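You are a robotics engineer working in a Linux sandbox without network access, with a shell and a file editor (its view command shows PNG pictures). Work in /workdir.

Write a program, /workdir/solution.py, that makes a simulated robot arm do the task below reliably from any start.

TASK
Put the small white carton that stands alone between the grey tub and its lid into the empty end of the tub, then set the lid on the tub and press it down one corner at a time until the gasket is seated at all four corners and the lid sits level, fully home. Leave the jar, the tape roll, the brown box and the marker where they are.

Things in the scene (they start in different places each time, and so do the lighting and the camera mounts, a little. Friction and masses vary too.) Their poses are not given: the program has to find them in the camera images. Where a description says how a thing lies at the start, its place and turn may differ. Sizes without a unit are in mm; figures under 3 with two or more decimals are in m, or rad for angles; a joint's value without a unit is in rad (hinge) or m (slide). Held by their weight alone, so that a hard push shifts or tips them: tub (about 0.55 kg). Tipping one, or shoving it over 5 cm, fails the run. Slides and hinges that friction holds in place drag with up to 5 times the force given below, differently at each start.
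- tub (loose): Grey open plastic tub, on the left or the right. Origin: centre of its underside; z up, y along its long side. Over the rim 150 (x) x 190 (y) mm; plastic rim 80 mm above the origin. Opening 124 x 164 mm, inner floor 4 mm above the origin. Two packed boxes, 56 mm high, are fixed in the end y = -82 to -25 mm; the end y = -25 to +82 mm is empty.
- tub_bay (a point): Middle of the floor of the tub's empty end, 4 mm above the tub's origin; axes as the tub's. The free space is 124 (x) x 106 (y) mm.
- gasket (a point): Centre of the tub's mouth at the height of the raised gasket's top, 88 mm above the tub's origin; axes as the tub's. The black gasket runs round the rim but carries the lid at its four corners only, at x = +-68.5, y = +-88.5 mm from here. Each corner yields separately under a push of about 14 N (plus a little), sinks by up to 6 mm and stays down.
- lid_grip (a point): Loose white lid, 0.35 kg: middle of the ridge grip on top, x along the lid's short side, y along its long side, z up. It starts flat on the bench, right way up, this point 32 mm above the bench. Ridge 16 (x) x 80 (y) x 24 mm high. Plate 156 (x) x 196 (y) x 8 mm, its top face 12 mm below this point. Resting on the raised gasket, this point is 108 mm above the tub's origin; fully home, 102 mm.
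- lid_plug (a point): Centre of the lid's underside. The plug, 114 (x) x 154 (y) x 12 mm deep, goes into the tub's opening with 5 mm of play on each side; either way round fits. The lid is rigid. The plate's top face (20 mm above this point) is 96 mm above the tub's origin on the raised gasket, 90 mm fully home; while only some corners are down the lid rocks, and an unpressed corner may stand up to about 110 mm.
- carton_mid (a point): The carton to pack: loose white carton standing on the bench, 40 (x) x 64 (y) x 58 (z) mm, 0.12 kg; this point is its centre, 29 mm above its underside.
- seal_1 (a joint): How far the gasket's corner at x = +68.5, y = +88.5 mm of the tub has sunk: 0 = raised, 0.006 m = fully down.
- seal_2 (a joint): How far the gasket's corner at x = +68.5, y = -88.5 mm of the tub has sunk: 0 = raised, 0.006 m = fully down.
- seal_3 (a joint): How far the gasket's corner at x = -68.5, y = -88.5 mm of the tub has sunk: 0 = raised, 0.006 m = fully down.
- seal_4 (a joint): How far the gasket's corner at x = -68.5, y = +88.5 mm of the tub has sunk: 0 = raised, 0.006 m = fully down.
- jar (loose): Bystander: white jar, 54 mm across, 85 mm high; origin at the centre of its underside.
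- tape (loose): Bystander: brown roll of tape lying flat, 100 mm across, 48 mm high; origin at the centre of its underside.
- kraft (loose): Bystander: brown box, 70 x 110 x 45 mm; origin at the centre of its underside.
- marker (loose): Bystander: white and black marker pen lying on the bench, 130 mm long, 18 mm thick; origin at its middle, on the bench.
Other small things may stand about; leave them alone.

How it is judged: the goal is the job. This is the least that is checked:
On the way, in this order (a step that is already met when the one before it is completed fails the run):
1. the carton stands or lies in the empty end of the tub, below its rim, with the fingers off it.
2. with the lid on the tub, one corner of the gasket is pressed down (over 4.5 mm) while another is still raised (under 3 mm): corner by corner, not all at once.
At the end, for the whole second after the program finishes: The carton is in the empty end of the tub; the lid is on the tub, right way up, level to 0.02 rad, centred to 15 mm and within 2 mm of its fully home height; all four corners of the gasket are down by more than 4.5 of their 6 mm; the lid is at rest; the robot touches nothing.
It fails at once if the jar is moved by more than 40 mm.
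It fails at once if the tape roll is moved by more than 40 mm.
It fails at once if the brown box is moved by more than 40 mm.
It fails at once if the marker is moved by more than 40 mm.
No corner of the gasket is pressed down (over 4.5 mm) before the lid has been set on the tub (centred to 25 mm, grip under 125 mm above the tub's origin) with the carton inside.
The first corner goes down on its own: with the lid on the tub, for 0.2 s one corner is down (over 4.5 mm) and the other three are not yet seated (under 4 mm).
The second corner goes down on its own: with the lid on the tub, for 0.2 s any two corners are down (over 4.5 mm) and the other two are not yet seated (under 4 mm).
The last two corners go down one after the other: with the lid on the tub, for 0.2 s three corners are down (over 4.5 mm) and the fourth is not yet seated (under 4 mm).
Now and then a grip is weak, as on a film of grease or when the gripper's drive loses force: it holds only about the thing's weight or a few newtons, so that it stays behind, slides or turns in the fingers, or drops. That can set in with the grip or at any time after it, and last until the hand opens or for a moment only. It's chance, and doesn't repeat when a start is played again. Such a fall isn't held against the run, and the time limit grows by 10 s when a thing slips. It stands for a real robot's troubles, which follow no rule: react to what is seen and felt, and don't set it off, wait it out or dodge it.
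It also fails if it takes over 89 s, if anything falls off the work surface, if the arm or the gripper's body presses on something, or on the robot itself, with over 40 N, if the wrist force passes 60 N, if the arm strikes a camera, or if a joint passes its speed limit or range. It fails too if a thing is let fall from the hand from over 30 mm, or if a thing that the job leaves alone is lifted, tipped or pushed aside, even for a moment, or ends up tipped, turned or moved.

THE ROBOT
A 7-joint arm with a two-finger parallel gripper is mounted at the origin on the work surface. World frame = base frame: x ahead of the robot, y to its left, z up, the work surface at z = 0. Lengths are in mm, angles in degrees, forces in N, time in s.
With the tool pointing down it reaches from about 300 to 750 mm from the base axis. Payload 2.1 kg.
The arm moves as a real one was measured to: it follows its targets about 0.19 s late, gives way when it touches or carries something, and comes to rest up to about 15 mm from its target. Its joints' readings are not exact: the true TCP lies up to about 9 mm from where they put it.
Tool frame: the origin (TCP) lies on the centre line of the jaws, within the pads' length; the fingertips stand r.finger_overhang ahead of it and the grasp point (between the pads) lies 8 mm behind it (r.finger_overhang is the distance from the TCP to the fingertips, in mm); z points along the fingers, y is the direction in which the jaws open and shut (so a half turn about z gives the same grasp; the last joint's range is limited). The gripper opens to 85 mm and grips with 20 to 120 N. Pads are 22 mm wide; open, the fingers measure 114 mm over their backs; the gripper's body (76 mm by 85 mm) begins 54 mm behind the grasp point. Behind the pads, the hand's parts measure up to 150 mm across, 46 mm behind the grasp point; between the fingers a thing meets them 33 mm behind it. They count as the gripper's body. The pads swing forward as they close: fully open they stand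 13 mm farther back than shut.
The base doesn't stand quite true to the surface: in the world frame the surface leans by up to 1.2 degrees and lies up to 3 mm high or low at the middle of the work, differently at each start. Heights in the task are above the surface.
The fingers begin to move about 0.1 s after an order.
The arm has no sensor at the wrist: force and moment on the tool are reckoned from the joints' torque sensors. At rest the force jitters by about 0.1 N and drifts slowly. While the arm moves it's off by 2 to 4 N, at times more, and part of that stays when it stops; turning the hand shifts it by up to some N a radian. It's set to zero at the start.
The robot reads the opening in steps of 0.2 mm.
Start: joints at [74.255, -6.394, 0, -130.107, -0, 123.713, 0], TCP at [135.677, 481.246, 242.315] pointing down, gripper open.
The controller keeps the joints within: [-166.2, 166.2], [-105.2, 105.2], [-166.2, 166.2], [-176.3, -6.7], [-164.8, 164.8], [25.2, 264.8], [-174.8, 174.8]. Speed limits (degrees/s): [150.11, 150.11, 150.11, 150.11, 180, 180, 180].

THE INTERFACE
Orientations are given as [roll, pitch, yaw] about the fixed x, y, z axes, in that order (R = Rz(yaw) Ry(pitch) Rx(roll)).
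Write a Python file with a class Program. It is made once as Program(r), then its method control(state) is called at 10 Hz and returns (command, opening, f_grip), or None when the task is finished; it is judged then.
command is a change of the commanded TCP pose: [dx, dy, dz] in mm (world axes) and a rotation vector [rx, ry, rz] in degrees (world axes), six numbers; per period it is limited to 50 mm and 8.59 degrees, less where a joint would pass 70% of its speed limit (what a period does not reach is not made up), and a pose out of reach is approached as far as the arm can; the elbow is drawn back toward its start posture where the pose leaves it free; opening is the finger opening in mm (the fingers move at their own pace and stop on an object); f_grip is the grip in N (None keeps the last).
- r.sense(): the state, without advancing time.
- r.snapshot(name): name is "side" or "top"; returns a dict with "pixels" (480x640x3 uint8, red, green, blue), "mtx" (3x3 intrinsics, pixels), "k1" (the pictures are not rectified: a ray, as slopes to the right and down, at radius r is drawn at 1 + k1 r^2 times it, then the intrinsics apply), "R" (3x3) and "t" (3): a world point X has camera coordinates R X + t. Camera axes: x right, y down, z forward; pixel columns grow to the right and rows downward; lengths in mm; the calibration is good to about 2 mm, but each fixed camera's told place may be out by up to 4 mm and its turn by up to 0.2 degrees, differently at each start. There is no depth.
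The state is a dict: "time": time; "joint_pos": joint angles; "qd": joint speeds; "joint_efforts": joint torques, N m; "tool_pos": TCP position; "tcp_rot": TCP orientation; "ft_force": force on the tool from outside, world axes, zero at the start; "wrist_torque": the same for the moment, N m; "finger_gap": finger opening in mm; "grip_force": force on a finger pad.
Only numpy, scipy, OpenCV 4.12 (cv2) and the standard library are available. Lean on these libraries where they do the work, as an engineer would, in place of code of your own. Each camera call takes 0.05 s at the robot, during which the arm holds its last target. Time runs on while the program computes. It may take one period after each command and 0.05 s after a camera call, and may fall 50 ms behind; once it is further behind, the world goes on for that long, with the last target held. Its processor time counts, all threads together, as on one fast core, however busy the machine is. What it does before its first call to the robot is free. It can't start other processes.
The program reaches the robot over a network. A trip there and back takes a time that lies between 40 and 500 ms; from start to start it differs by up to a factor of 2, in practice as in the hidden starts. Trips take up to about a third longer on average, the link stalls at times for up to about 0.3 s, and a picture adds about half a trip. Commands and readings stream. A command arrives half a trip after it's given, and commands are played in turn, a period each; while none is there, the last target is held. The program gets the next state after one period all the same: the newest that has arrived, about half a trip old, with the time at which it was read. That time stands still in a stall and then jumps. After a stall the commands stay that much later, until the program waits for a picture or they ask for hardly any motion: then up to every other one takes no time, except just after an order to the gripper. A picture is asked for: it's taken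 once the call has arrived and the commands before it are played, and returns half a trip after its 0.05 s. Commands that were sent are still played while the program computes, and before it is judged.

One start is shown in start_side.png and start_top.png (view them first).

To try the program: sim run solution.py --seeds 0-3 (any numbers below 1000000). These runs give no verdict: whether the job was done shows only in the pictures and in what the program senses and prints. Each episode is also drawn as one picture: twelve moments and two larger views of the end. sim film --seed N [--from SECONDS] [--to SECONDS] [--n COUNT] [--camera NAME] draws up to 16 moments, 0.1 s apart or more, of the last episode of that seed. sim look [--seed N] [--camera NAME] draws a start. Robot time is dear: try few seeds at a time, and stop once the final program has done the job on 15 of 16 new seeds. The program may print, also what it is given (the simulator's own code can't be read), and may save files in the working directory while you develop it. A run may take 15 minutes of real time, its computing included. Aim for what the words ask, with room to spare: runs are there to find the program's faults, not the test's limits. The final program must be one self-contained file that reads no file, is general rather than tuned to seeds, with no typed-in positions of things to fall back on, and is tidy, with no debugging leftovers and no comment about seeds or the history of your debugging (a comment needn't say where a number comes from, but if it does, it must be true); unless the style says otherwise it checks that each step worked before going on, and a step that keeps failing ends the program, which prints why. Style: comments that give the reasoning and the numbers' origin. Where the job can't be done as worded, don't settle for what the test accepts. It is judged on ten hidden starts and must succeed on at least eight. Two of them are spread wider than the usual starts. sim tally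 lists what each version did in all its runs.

View /workdir/start_side.png

View /workdir/start_top.png

```bash
cd /workdir; ls -la; sim --help; nproc; python3 -V
```

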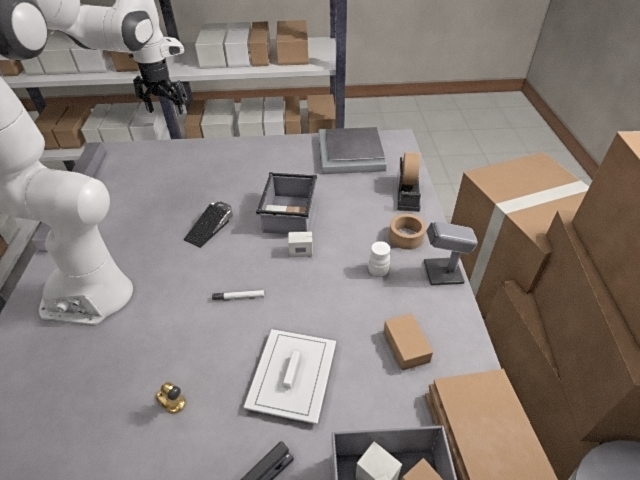

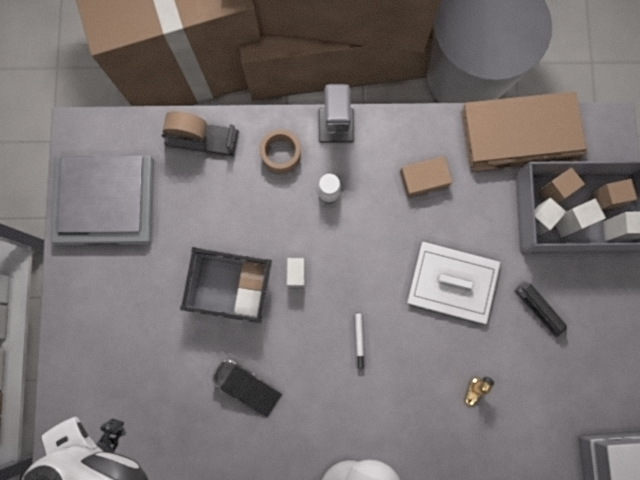

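```text
total 796
drwxr-xr-x  3 agent agent   4096 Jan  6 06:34 .
drwxr-xr-x 23 root  root    4096 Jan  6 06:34 ..
drwxr-xr-x  2 agent agent   4096 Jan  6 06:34 pics
-rw-r--r--  1 agent agent 410876 Jan  1  1970 start_side.png
-rw-r--r--  1 agent agent 386738 Jan  1  1970 start_top.png
usage: sim [-h] {run,look,film,tally} ...

positional arguments:
  {run,look,film,tally}

options:
  -h, --help            show this help message and exit
4
Python 3.13.15
```

```bash
cd /workdir; for c in run look film tally; do sim $c --help; done; ls pics; python3 -c "import scipy,numpy,cv2;print(scipy.__version__,numpy.__version__,cv2.__version__)"; pip list 2>/dev/null; sim look --seed 1
```

```text
usage: sim run [-h] [--seeds SEEDS] [--film] program

positional arguments:
  program

options:
  -h, --help     show this help message and exit
  --seeds SEEDS
  --film
usage: sim look [-h] [--seed SEED] [--camera CAMERA]

options:
  -h, --help       show this help message and exit
  --seed SEED
  --camera CAMERA
usage: sim film [-h] [--seed SEED] [--from START] [--to STOP] [--n N]
                [--camera CAMERA]

options:
  -h, --help       show this help message and exit
  --seed SEED
  --from START
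  --to STOP
  --n N
  --camera CAMERA
usage: sim tally [-h] [program]

positional arguments:
  program

options:
  -h, --help  show this help message and exit
1.16.1 2.3.5 4.12.0
picture: /workdir/pics/look_1.png
```

```bash
cd /workdir; mkdir -p data; cat > grab.py <<'E'
import pickle, time, os, numpy as np
class Program:
    def __init__(s, r):
        s.r=r
    def control(s, st):
        d={'state':st,'fo':s.r.finger_overhang}
        for n in ('top','side','top','side'):
            d.setdefault(n,[]).append(s.r.snapshot(n))
            print(n, s.r.sense()['time'])
        print(st, s.r.finger_overhang, [a for a in dir(s.r) if a[0]!='_'])
        for n in ('top','side'):
            print({k:v for k,v in d[n][0].items() if k!='pixels'})
        pickle.dump(d,open('data/g_%d.pkl'%time.time_ns(),'wb'))
        return None
E
time sim run grab.py --seeds 0-1; ls data pics
```

View /workdir/pics/look_1.png

```text
seed 0: ran (2.13 s)
  peaks (forces smoothed over 0.04 s; joint_speed as a share of its limit): {'wrist_N': 0.03, 'joint_speed': 0.0}
  printed:
    top 0.1583
    side 0.3583
    top 0.575
    side 0.7833
    {'time': 0.0, 'joint_pos': array([ 7.42550817e+01, -6.29418516e+00,  4.76727109e-04, -1.30137520e+02,
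            6.46500441e-06,  1.23721804e+02,  4.72746736e-04]), 'qd': array([-0.20998869, -0.06917138, -0.15797016, -0.00471207,  0.10247592,
            0.3060217 ,  0.04879342]), 'joint_efforts': array([ -0.14436995, -27.20577647,  -0.20920615,  23.04681792,
             0.65604261,   2.4394941 ,   0.08049493]), 'tool_pos': array([135.58394651, 480.9226655 , 241.21656966]), 'tcp_rot': array([1.79999952e+02, 1.21531403e-01, 7.42550791e+01]), 'ft_force': array([0., 0., 0.]), 'wrist_torque': array([-0.00224233, -0.00145042, -0.00337282]), 'grip_force': 0.0, 'finger_gap': 85.491} 11.0 ['PlanningError', 'finger_overhang', 'sense', 'snapshot']
    {'mtx': array([[637.68185719,   0.        , 319.18314732],
           [  0.        , 637.68185719, 243.36023116],
           [  0.        ,   0.        ,   1.        ]]), 'k1': -0.016078537994208643, 'R': array([[-0.00589515, -0.99993271, -0.00999138],
           [-0.98749865,  0.00739514, -0.15745392],
           [ 0.15751721,  0.00893826, -0.98747579]]), 't': array([  44.83495312,  590.48284317, 1473.30014527])}
    {'mtx': array([[447.34882516,   0.        , 319.42910739],
           [  0.        , 447.34882516, 242.57201788],
           [  0.        ,   0.        ,   1.        ]]), 'k1': 0.0009812782640357411, 'R': array([[ 0.9982596 , -0.05866442,  0.00602181],
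           [-0.03592551, -0.68592743, -0.72678258],
           [ 0.0467668 ,  0.72530135, -0.68684119]]), 't': array([-585.08272565,  109.58968799, 1135.71999264])}
seed 1: ran (2.0 s)
  peaks (forces smoothed over 0.04 s; joint_speed as a share of its limit): {'wrist_N': 0.03, 'joint_speed': 0.0}
  printed:
    top 0.1333
    side 0.3083
    top 0.4833
    side 0.6583
    {'time': 0.0, 'joint_pos': array([ 7.42553818e+01, -6.29089113e+00,  5.55941925e-05, -1.30136702e+02,
            8.03769776e-05,  1.23722803e+02, -1.26672139e-04]), 'qd': array([-0.17128312,  0.00047885,  0.21010014,  0.17056359,  0.12167426,
            0.16903113,  0.12418684]), 'joint_efforts': array([ -0.47874599, -26.73532438,  -0.56273621,  23.24994317,
             0.70609372,   2.49396856,   0.07914618]), 'tool_pos': array([135.58610466, 480.92761794, 241.19582937]), 'tcp_rot': array([-1.79999939e+02,  1.23007623e-01,  7.42555191e+01]), 'ft_force': array([0., 0., 0.]), 'wrist_torque': array([ 0.00332833, -0.00761508,  0.002253  ]), 'grip_force': 0.0, 'finger_gap': 85.491} 11.0 ['PlanningError', 'finger_overhang', 'sense', 'snapshot']
    {'mtx': array([[637.68185719,   0.        , 319.18314732],
           [  0.        , 637.68185719, 243.36023116],
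           [  0.        ,   0.        ,   1.        ]]), 'k1': -0.016078537994208643, 'R': array([[-2.00457948e-02, -9.99796450e-01, -2.28573630e-03],
           [-9.88824611e-01,  2.01635140e-02, -1.47713645e-01],
           [ 1.47729666e-01, -7.00845103e-04, -9.89027530e-01]]), 't': array([  66.90460546,  588.77771498, 1501.37531701])}
    {'mtx': array([[447.34882516,   0.        , 319.42910739],
           [  0.        , 447.34882516, 242.57201788],
           [  0.        ,   0.        ,   1.        ]]), 'k1': 0.0009812782640357411, 'R': array([[ 0.99593414, -0.08237057, -0.03647306],
           [-0.08386819, -0.70002286, -0.70917848],
           [ 0.03288346,  0.70935399, -0.70408494]]), 't': array([-576.64817176,  143.45861815, 1142.80042436])}
2 run
data:
g_1799217305953212496.pkl
g_1799217307211179406.pkl

pics:
look_1.png

real	0m7.962s
user	0m0.040s
sys	0m0.016s
```

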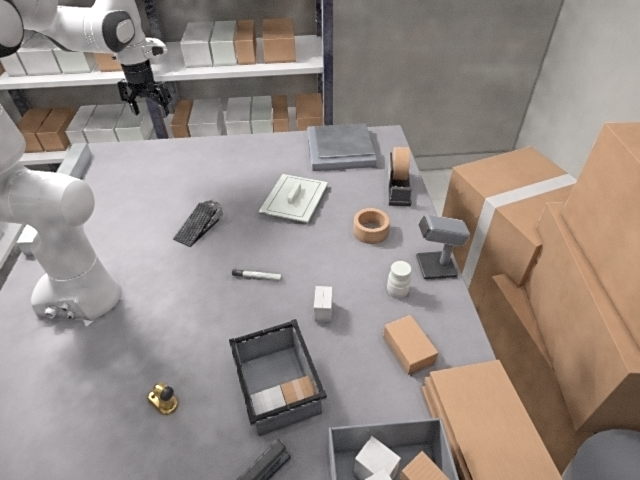

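```bash
cd /workdir; sed -i '/print/d; /for n in (.top.,.side.):$/d' grab.py; cat grab.py; sim run grab.py --seeds 2-19 | grep -c ran; python3 - <<'E'
import pickle,glob,cv2,numpy as np
fs=sorted(glob.glob('data/g_*.pkl'))
D=[pickle.load(open(f,'rb')) for f in fs]
print(len(D))
for n in('top','side'):
  for k in range(2):
    ims=[d[n][0]['pixels'][60:480,:,::-1] for d in D[k*10:k*10+9]]
    cv2.imwrite(f'pics/m_{n}{k}.png',np.vstack([np.hstack(ims[i*3:i*3+3]) for i in range(3)]))
d=D[0]; print(np.std(d['top'][0]['pixels'].astype(float)-d['top'][1]['pixels']))
E
```

View /workdir/pics/m_top0.png

View /workdir/pics/m_top1.png

View /workdir/pics/m_side0.png

```text
import pickle, time, os, numpy as np
class Program:
    def __init__(s, r):
        s.r=r
    def control(s, st):
        d={'state':st,'fo':s.r.finger_overhang}
        for n in ('top','side','top','side'):
            d.setdefault(n,[]).append(s.r.snapshot(n))
        pickle.dump(d,open('data/g_%d.pkl'%time.time_ns(),'wb'))
        return None
18
20
2.6939882917318885
```

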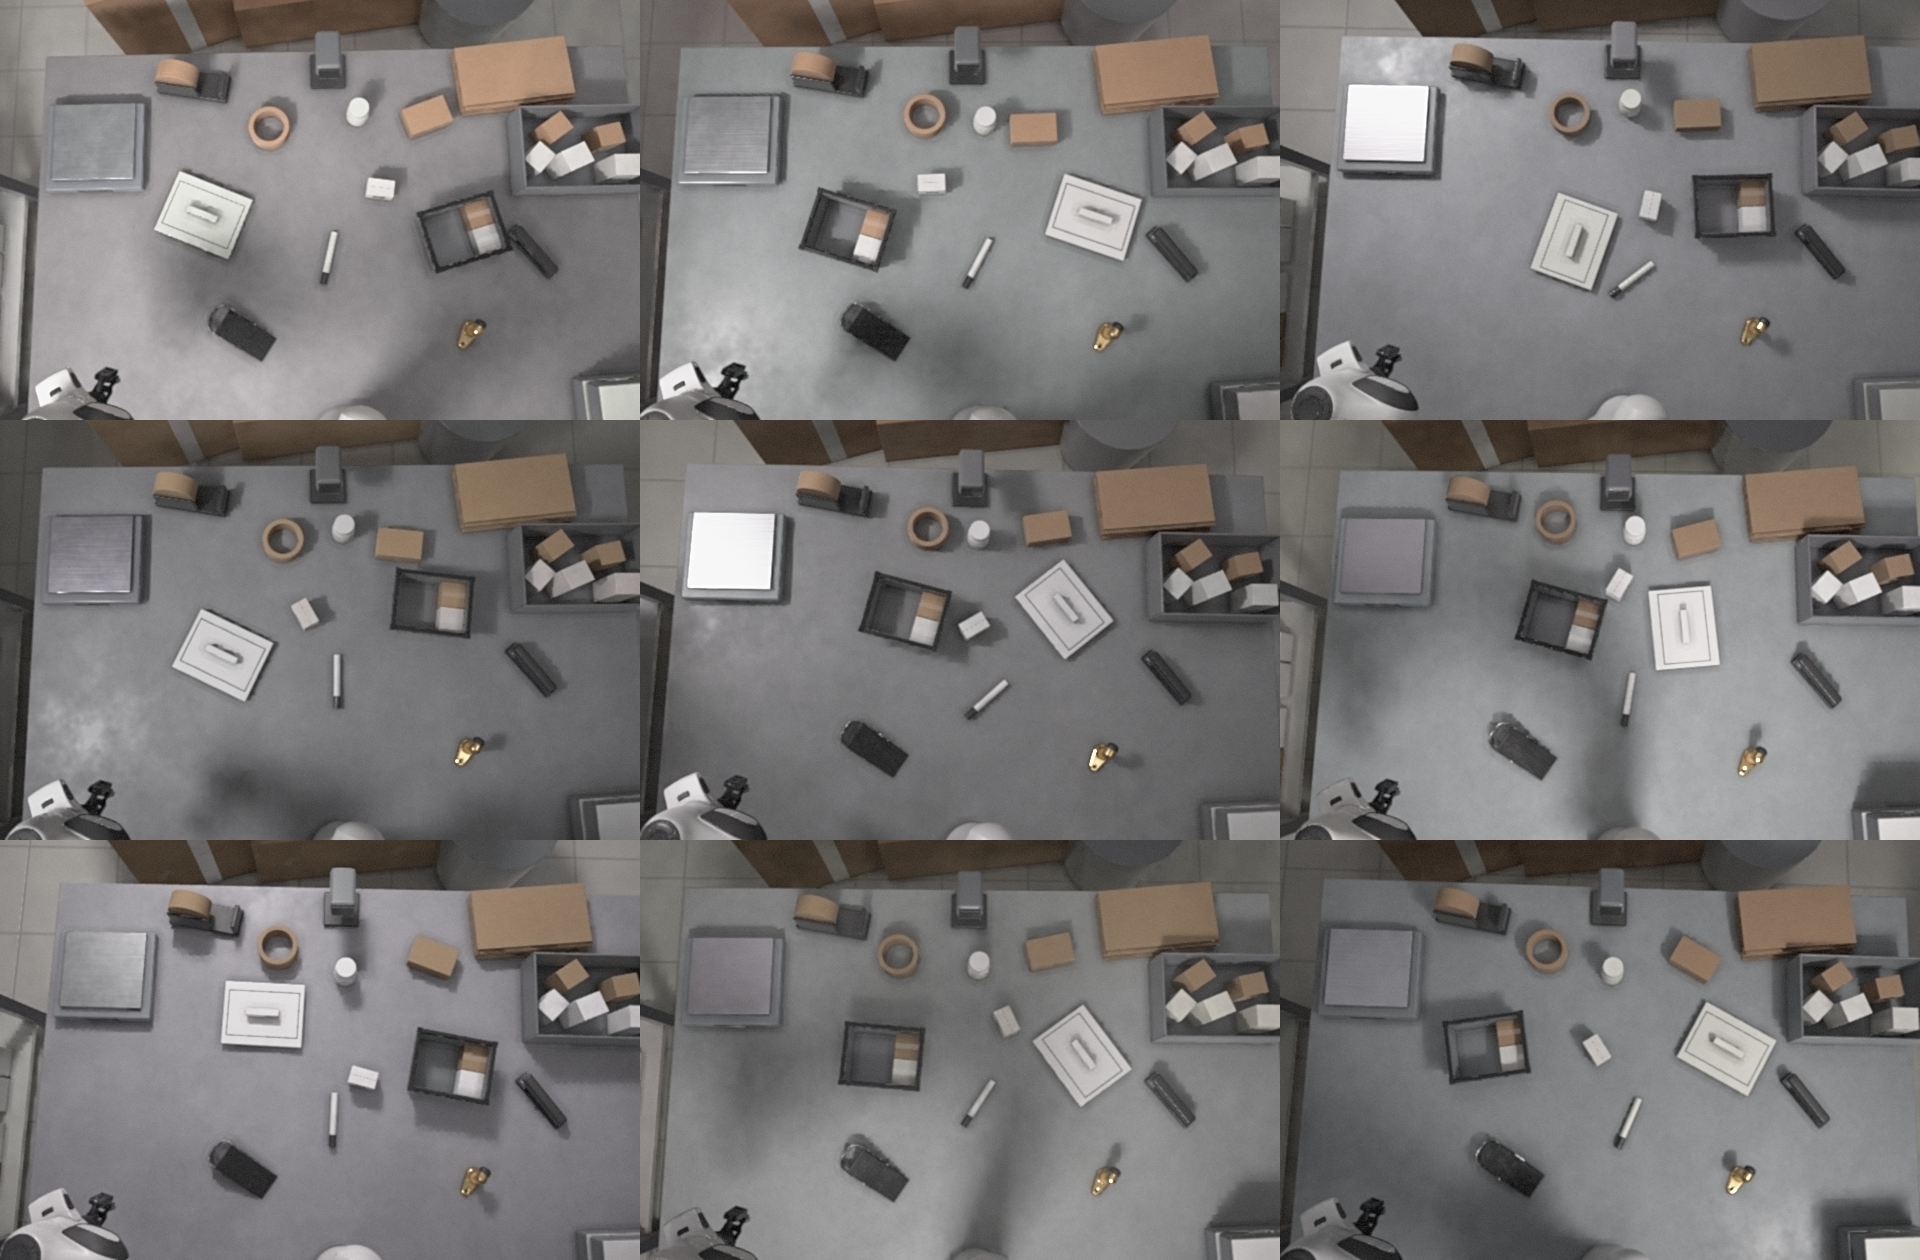

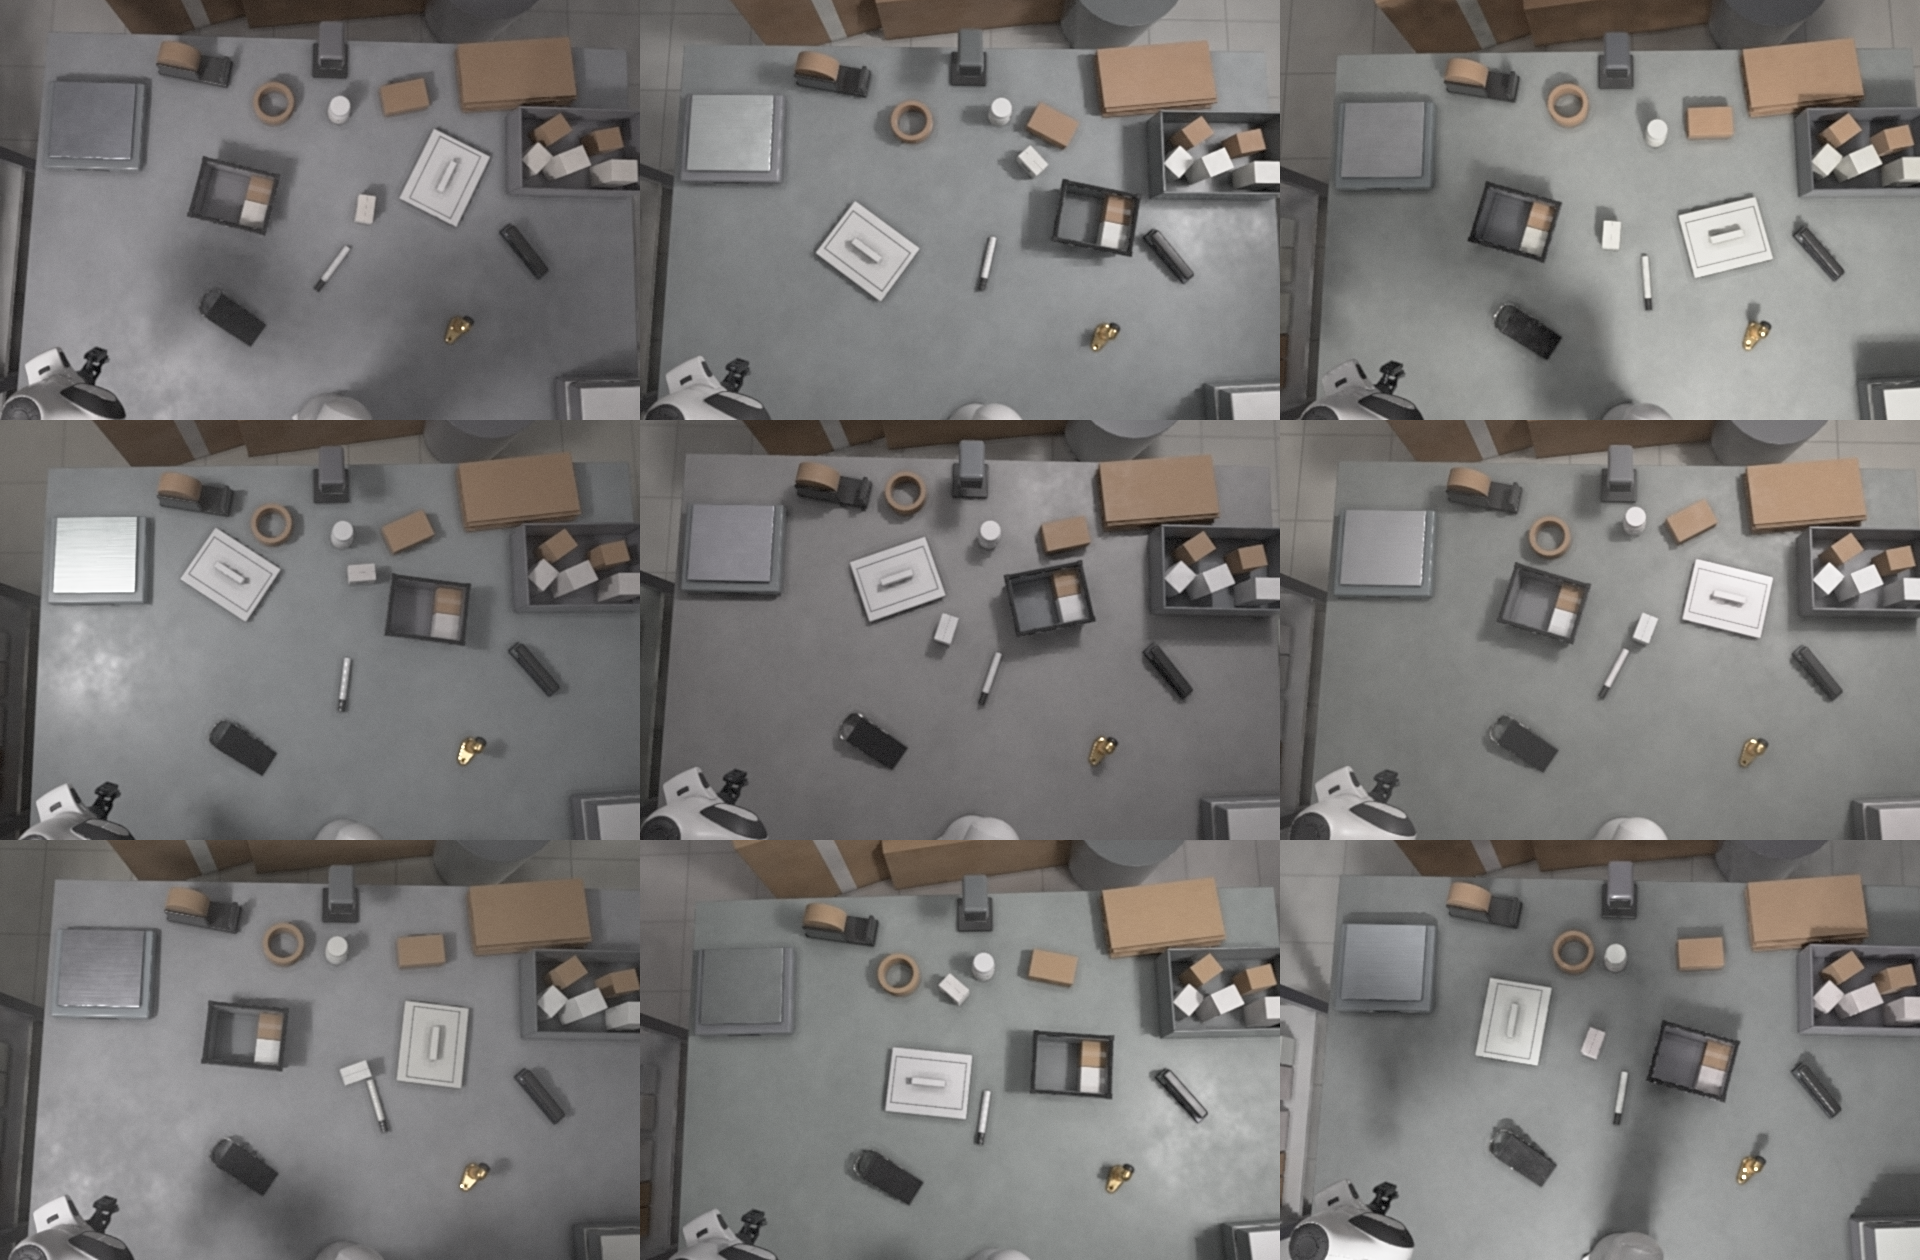

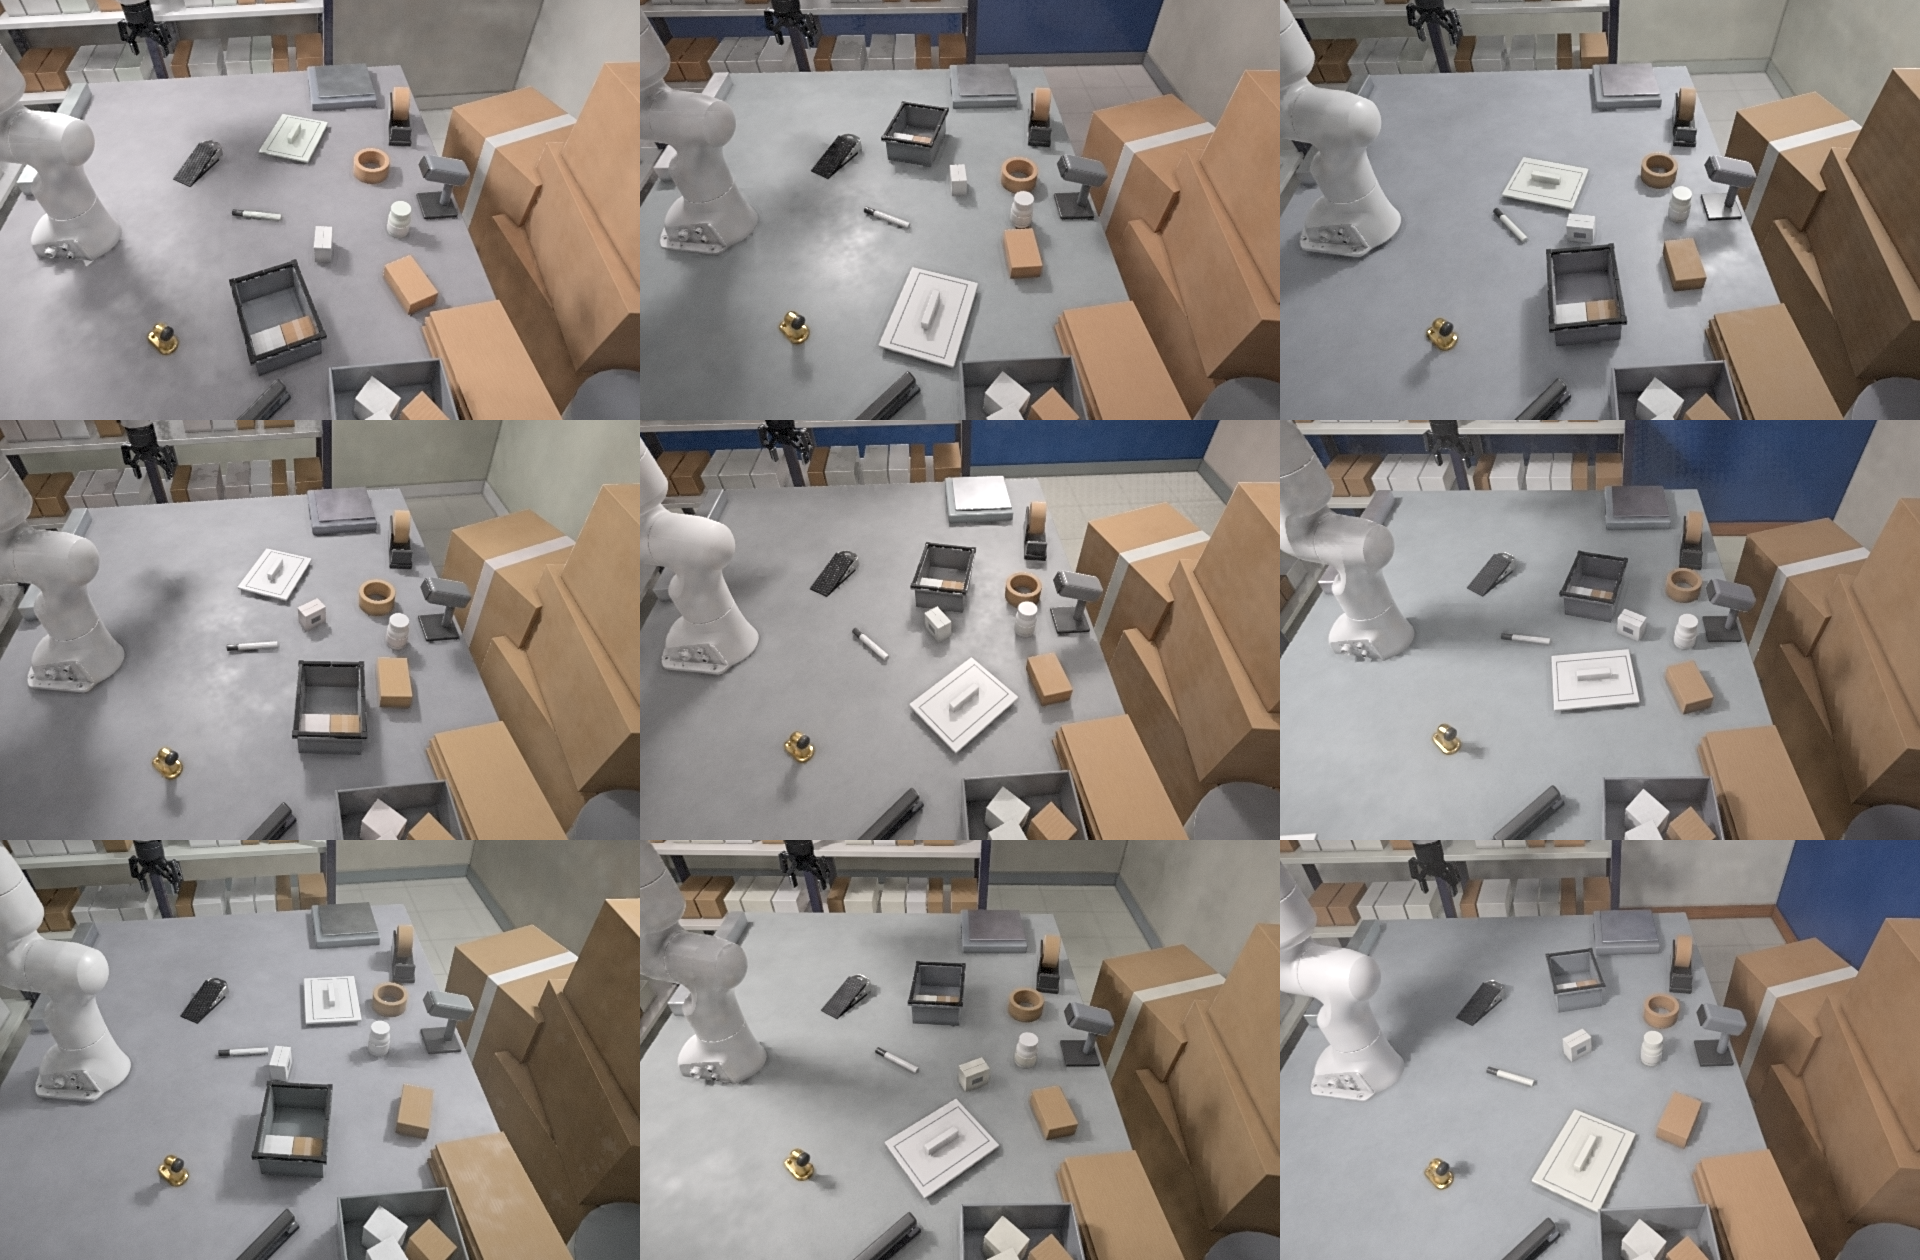

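```bash
cd /workdir; python3 - <<'E'
import pickle,glob,cv2,numpy as np
fs=sorted(glob.glob('data/g_*.pkl'))
D=[pickle.load(open(f,'rb')) for f in fs]
def im(i,n): return (sum(s['pixels'].astype(float) for s in D[i][n])/2).astype(np.uint8)[:,:,::-1]
a=cv2.resize(im(4,'top')[180:310,210:490],None,fx=6,fy=6,interpolation=cv2.INTER_CUBIC)
b=cv2.resize(im(2,'side')[200:410,150:430],None,fx=6,fy=6,interpolation=cv2.INTER_CUBIC)
cv2.imwrite('pics/z.png',np.vstack([a,b]))
for d in D[:6]:
  for n in ('top','side'):
    c=d[n][0]; print(n,-c['R'].T@c['t'],c['k1'])
E
```

View /workdir/pics/z.png

```text
top [ 361.741377     56.07139089 1572.02494946] -0.016078537994208643
side [ 548.75598411 -757.72456703  885.33420212] 0.0009812782640357411
top [ 351.29518302   27.29649016 1548.27002656] -0.016078537994208643
side [ 534.88752142 -782.89220506  863.23040489] 0.0009812782640357411
top [ 327.50800553   46.30242235 1565.70503387] -0.016078537994208643
side [ 497.00190321 -756.27515594  861.09127533] 0.0009812782640357411
top [ 345.21926311   40.04628309 1558.92851985] -0.016078537994208643
side [ 518.55242552 -776.94409056  873.3263387 ] 0.0009812782640357411
top [ 339.87447841   50.46434326 1570.11701804] -0.016078537994208643
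side [ 526.66107581 -768.47230387  893.28372009] 0.0009812782640357411
top [ 354.88955999   47.09636544 1578.36491045] -0.016078537994208643
side [ 560.43483987 -781.96477098  904.65225707] 0.0009812782640357411
```

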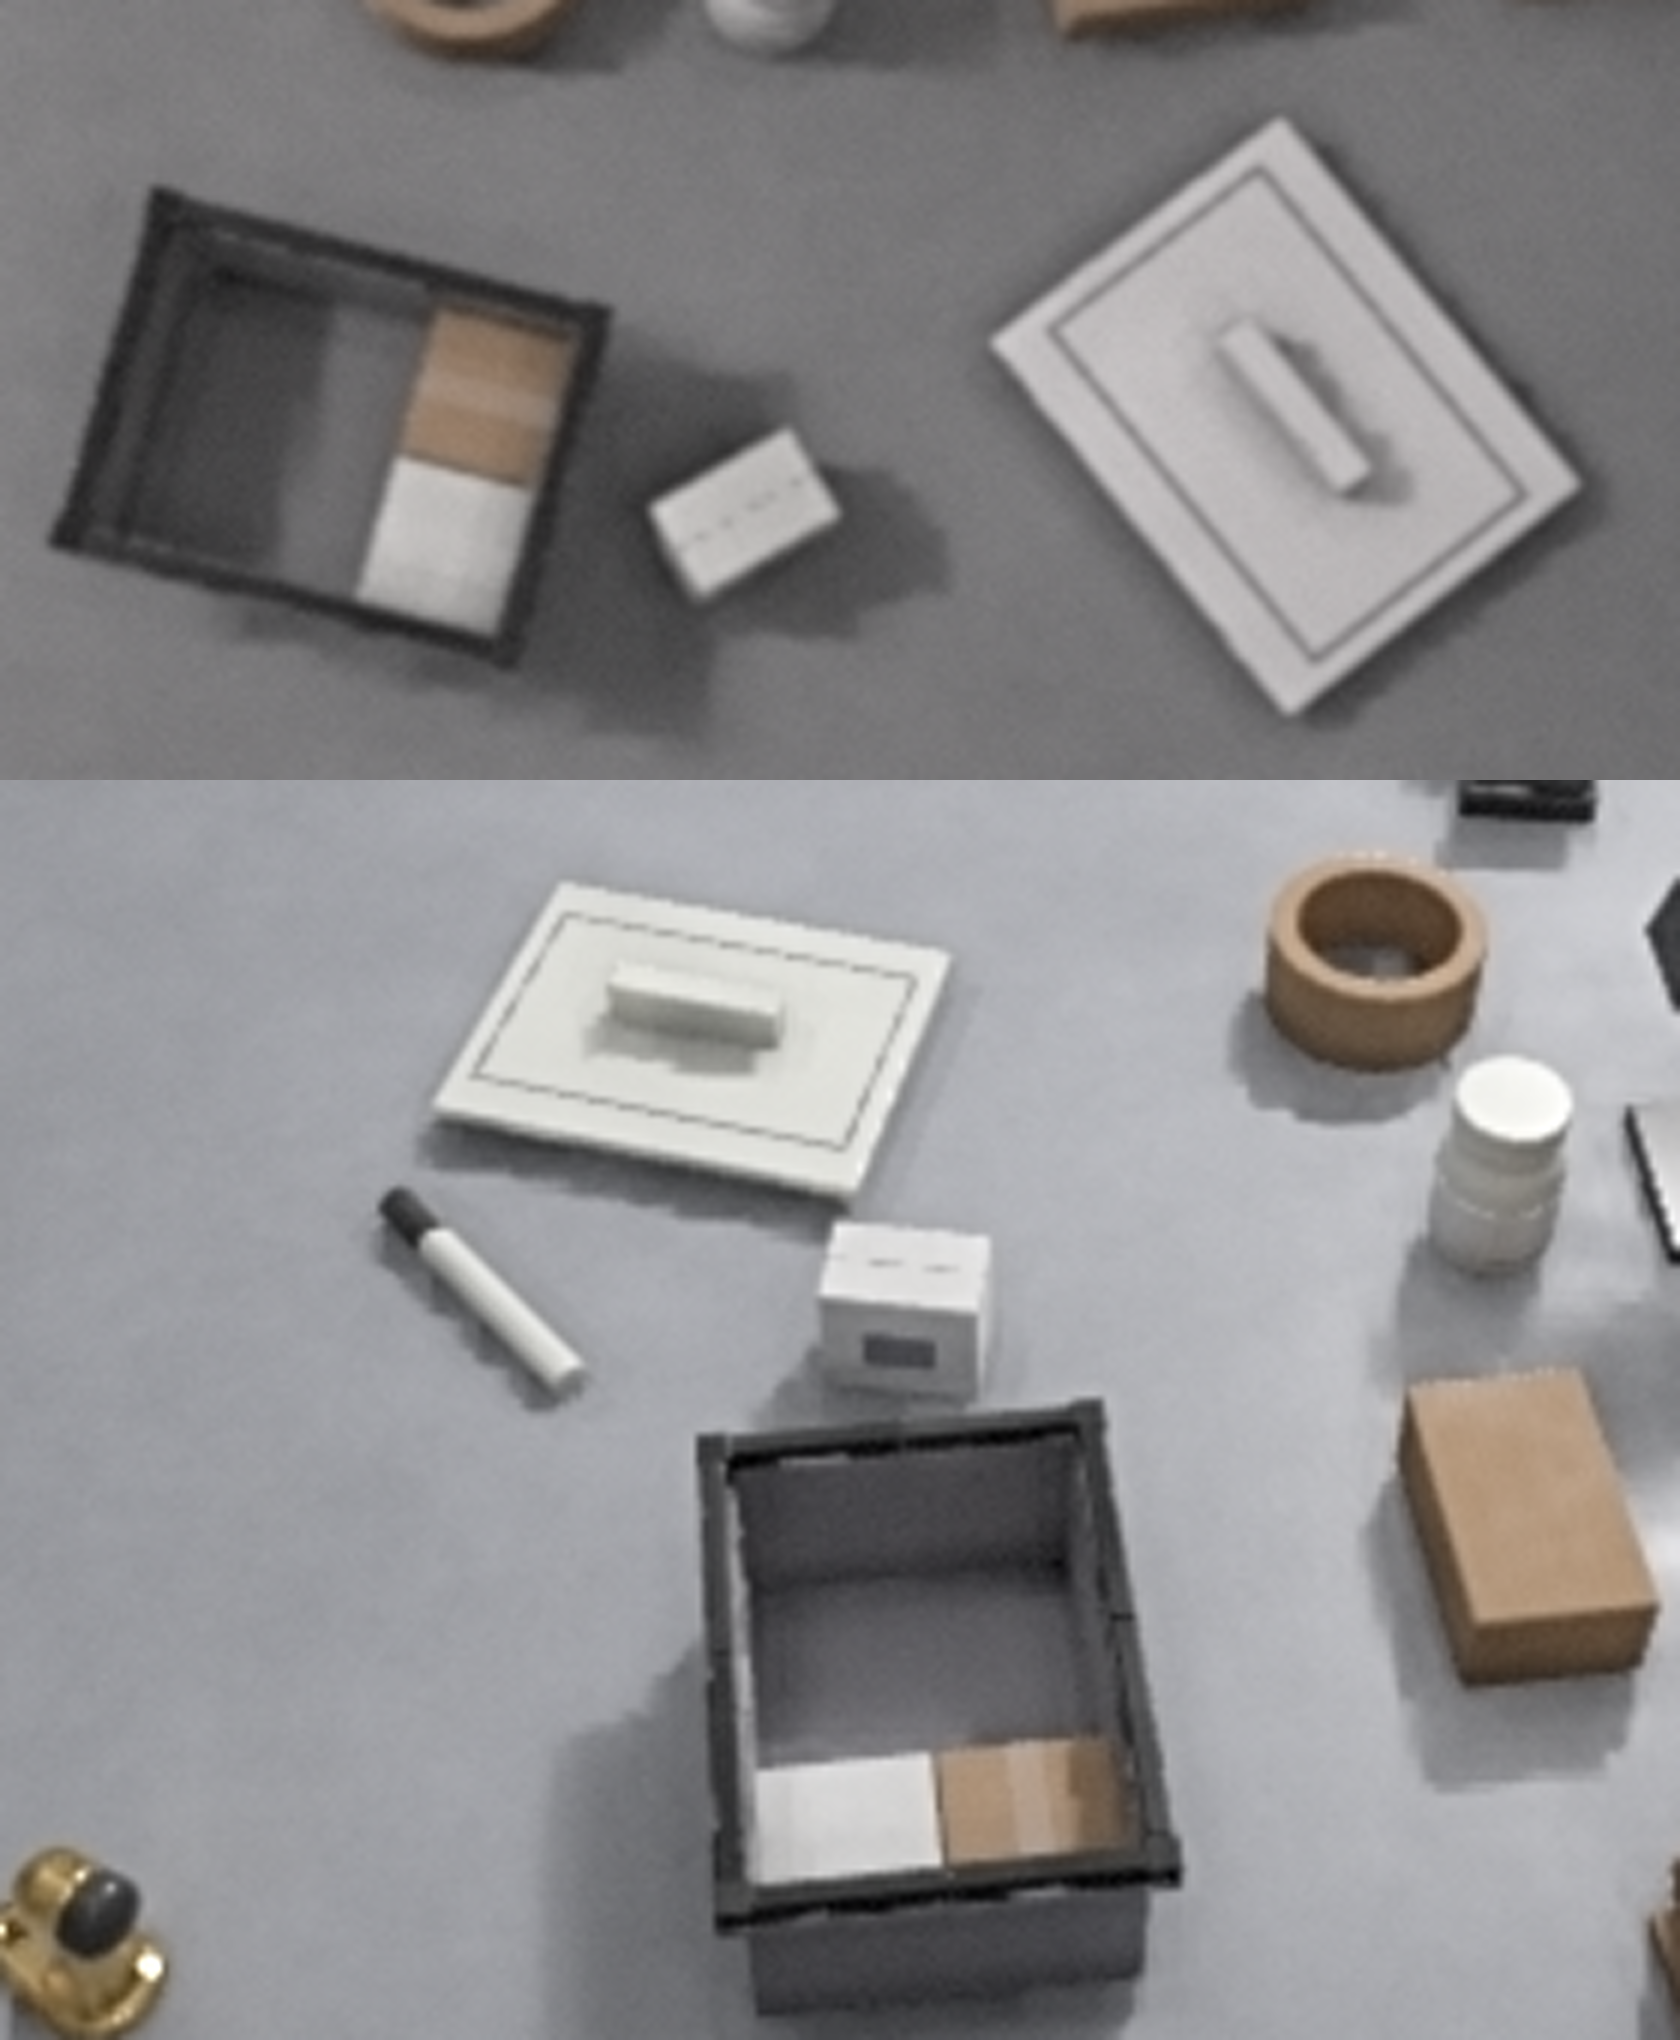

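```bash
cd /workdir; cat > v0.py <<'E'
import pickle,glob,cv2,numpy as np,time
fs=sorted(glob.glob('data/g_*.pkl'))
D=[pickle.load(open(f,'rb')) for f in fs]
class V:
    def __init__(s,shots):
        c=shots[0]; s.K,s.k1,s.R,s.t=c['mtx'],c['k1'],c['R'],c['t']
        s.rgb=np.mean([x['pixels'] for x in shots],0).astype(np.float32)
        s.L=np.log(s.rgb.mean(2)+10); s.C=-s.R.T@s.t
    def proj(s,X):
        P=X@s.R.T+s.t; u=P[...,:2]/P[...,2:]
        u=u*(1+s.k1*(u*u).sum(-1,keepdims=True))
        return u*[s.K[0,0],s.K[1,1]]+s.K[:2,2]
    def samp(s,img,X):
        return cv2.remap(img,s.proj(X).astype(np.float32),None,cv2.INTER_CUBIC,borderMode=cv2.BORDER_REPLICATE)
def grid(c,yaw,hx,hy,z,res):
    a,b=np.meshgrid(np.arange(-hx,hx+.01,res),np.arange(-hy,hy+.01,res),indexing='ij')
    return np.stack([c[0]+a*np.cos(yaw)-b*np.sin(yaw),c[1]+a*np.sin(yaw)+b*np.cos(yaw),a*0+z],-1)
def find(v,z,sx,sy,sign,c,h,res,step):
    best=(-9,)
    for yaw in np.radians(np.arange(-90,90,step)):
        G=grid(c,yaw,h,h,z,res); I=cv2.GaussianBlur(v.samp(v.L,G),(0,0),.8)*sign
        gx=np.clip(cv2.Sobel(I,-1,0,1)/4,-.2,.2); gy=np.clip(cv2.Sobel(I,-1,1,0)/4,-.2,.2)
        a,b=int(round(sx/2/res)),int(round(sy/2/res))
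        gx=cv2.blur(gx,(2*b-1,1)); gy=cv2.blur(gy,(1,2*a-1))
        S=np.stack([np.roll(gx,a,0),-np.roll(gx,-a,0),np.roll(gy,b,1),-np.roll(gy,-b,1)])
        S=S.mean(0)+S.min(0)
        S[(abs(G[...,0]-540)>200)|(abs(G[...,1])>380)]=-9
        i=np.unravel_index(S.argmax(),S.shape)
        if S[i]>best[0]: best=(S[i],*G[i][:2],yaw)
    return best
if __name__=='__main__':
  out=[]
  for i,d in enumerate(D):
    v=V(d['top'])
    t=find(v,86,150,190,-1,(540,0),500,3,2); l=find(v,20,156,196,1,(540,0),500,3,2); c=find(v,58,40,64,1,(540,0),300,2,4)
    out.append((t,l,c))
    print(i,*[f'{a[0]:.2f} {a[1]:.0f} {a[2]:.0f} {np.degrees(a[3]):.0f} |' for a in (t,l,c)])
  pickle.dump(out,open('data/det.pk','wb'))
  rows=[]
  for i in (0,1,2,3):
    t,l,c=out[i]
    rows.append(np.hstack([V(D[i][n]).samp(V(D[i][n]).rgb,grid(o[1:3],o[3],100,120,z,.5)) for o,z in((t,88),(l,20)) for n in('top','side')]))
  cv2.imwrite('pics/z.png',np.vstack(rows)[:,:,::-1].clip(0,255))
E
python3 v0.py
```

View /workdir/pics/z.png

```text
0 0.36 466 -280 14 | 0.40 522 341 -24 | 0.35 575 -90 -6 |
1 0.38 480 299 -16 | 0.40 512 -282 -20 | 0.39 592 108 2 |
2 0.39 520 -246 2 | 0.39 431 125 72 | 0.40 520 -55 78 |
3 0.36 572 -220 -6 | 0.40 465 281 -26 | 0.40 556 81 -62 |
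4 0.40 568 170 -14 | 0.40 590 -218 -52 | 0.40 539 6 30 |
5 0.40 551 150 -14 | 0.40 542 -149 -84 | 0.29 643 14 58 |
6 0.38 489 -243 -10 | 0.40 614 206 -2 | 0.40 461 -42 -14 |
7 0.40 511 217 -4 | 0.40 526 -260 -54 | 0.39 602 -74 -62 |
8 0.40 522 296 10 | 0.40 540 -277 -28 | 0.39 525 40 -58 |
9 0.40 579 -129 10 | 0.40 471 142 -34 | 0.39 429 -88 -50 |
10 0.37 531 239 -12 | 0.40 597 -270 64 | 0.38 509 -74 82 |
11 0.37 504 -276 -12 | 0.40 429 264 -36 | 0.39 645 -132 -46 |
12 0.40 491 262 -16 | 0.40 456 -242 14 | 0.39 460 36 86 |
13 0.38 564 -202 -8 | 0.40 666 271 -34 | 0.38 660 -50 2 |
14 0.33 579 -165 12 | 0.40 629 196 20 | 0.40 507 74 74 |
15 0.29 569 196 -16 | 0.40 597 -248 -14 | 0.40 515 -44 70 |
16 0.36 540 245 -4 | 0.40 536 -204 84 | 0.40 461 -15 18 |
17 0.40 493 -202 -6 | 0.40 460 136 -8 | 0.39 455 -247 82 |
18 0.39 477 -156 -14 | 0.40 572 278 82 | 0.39 517 78 70 |
19 0.29 593 -201 -14 | 0.40 612 225 44 | 0.39 633 9 -58 |
[ WARN:0@87.304] global loadsave.cpp:1063 imwrite_ Unsupported depth image for selected encoder is fallbacked to CV_8U.
```

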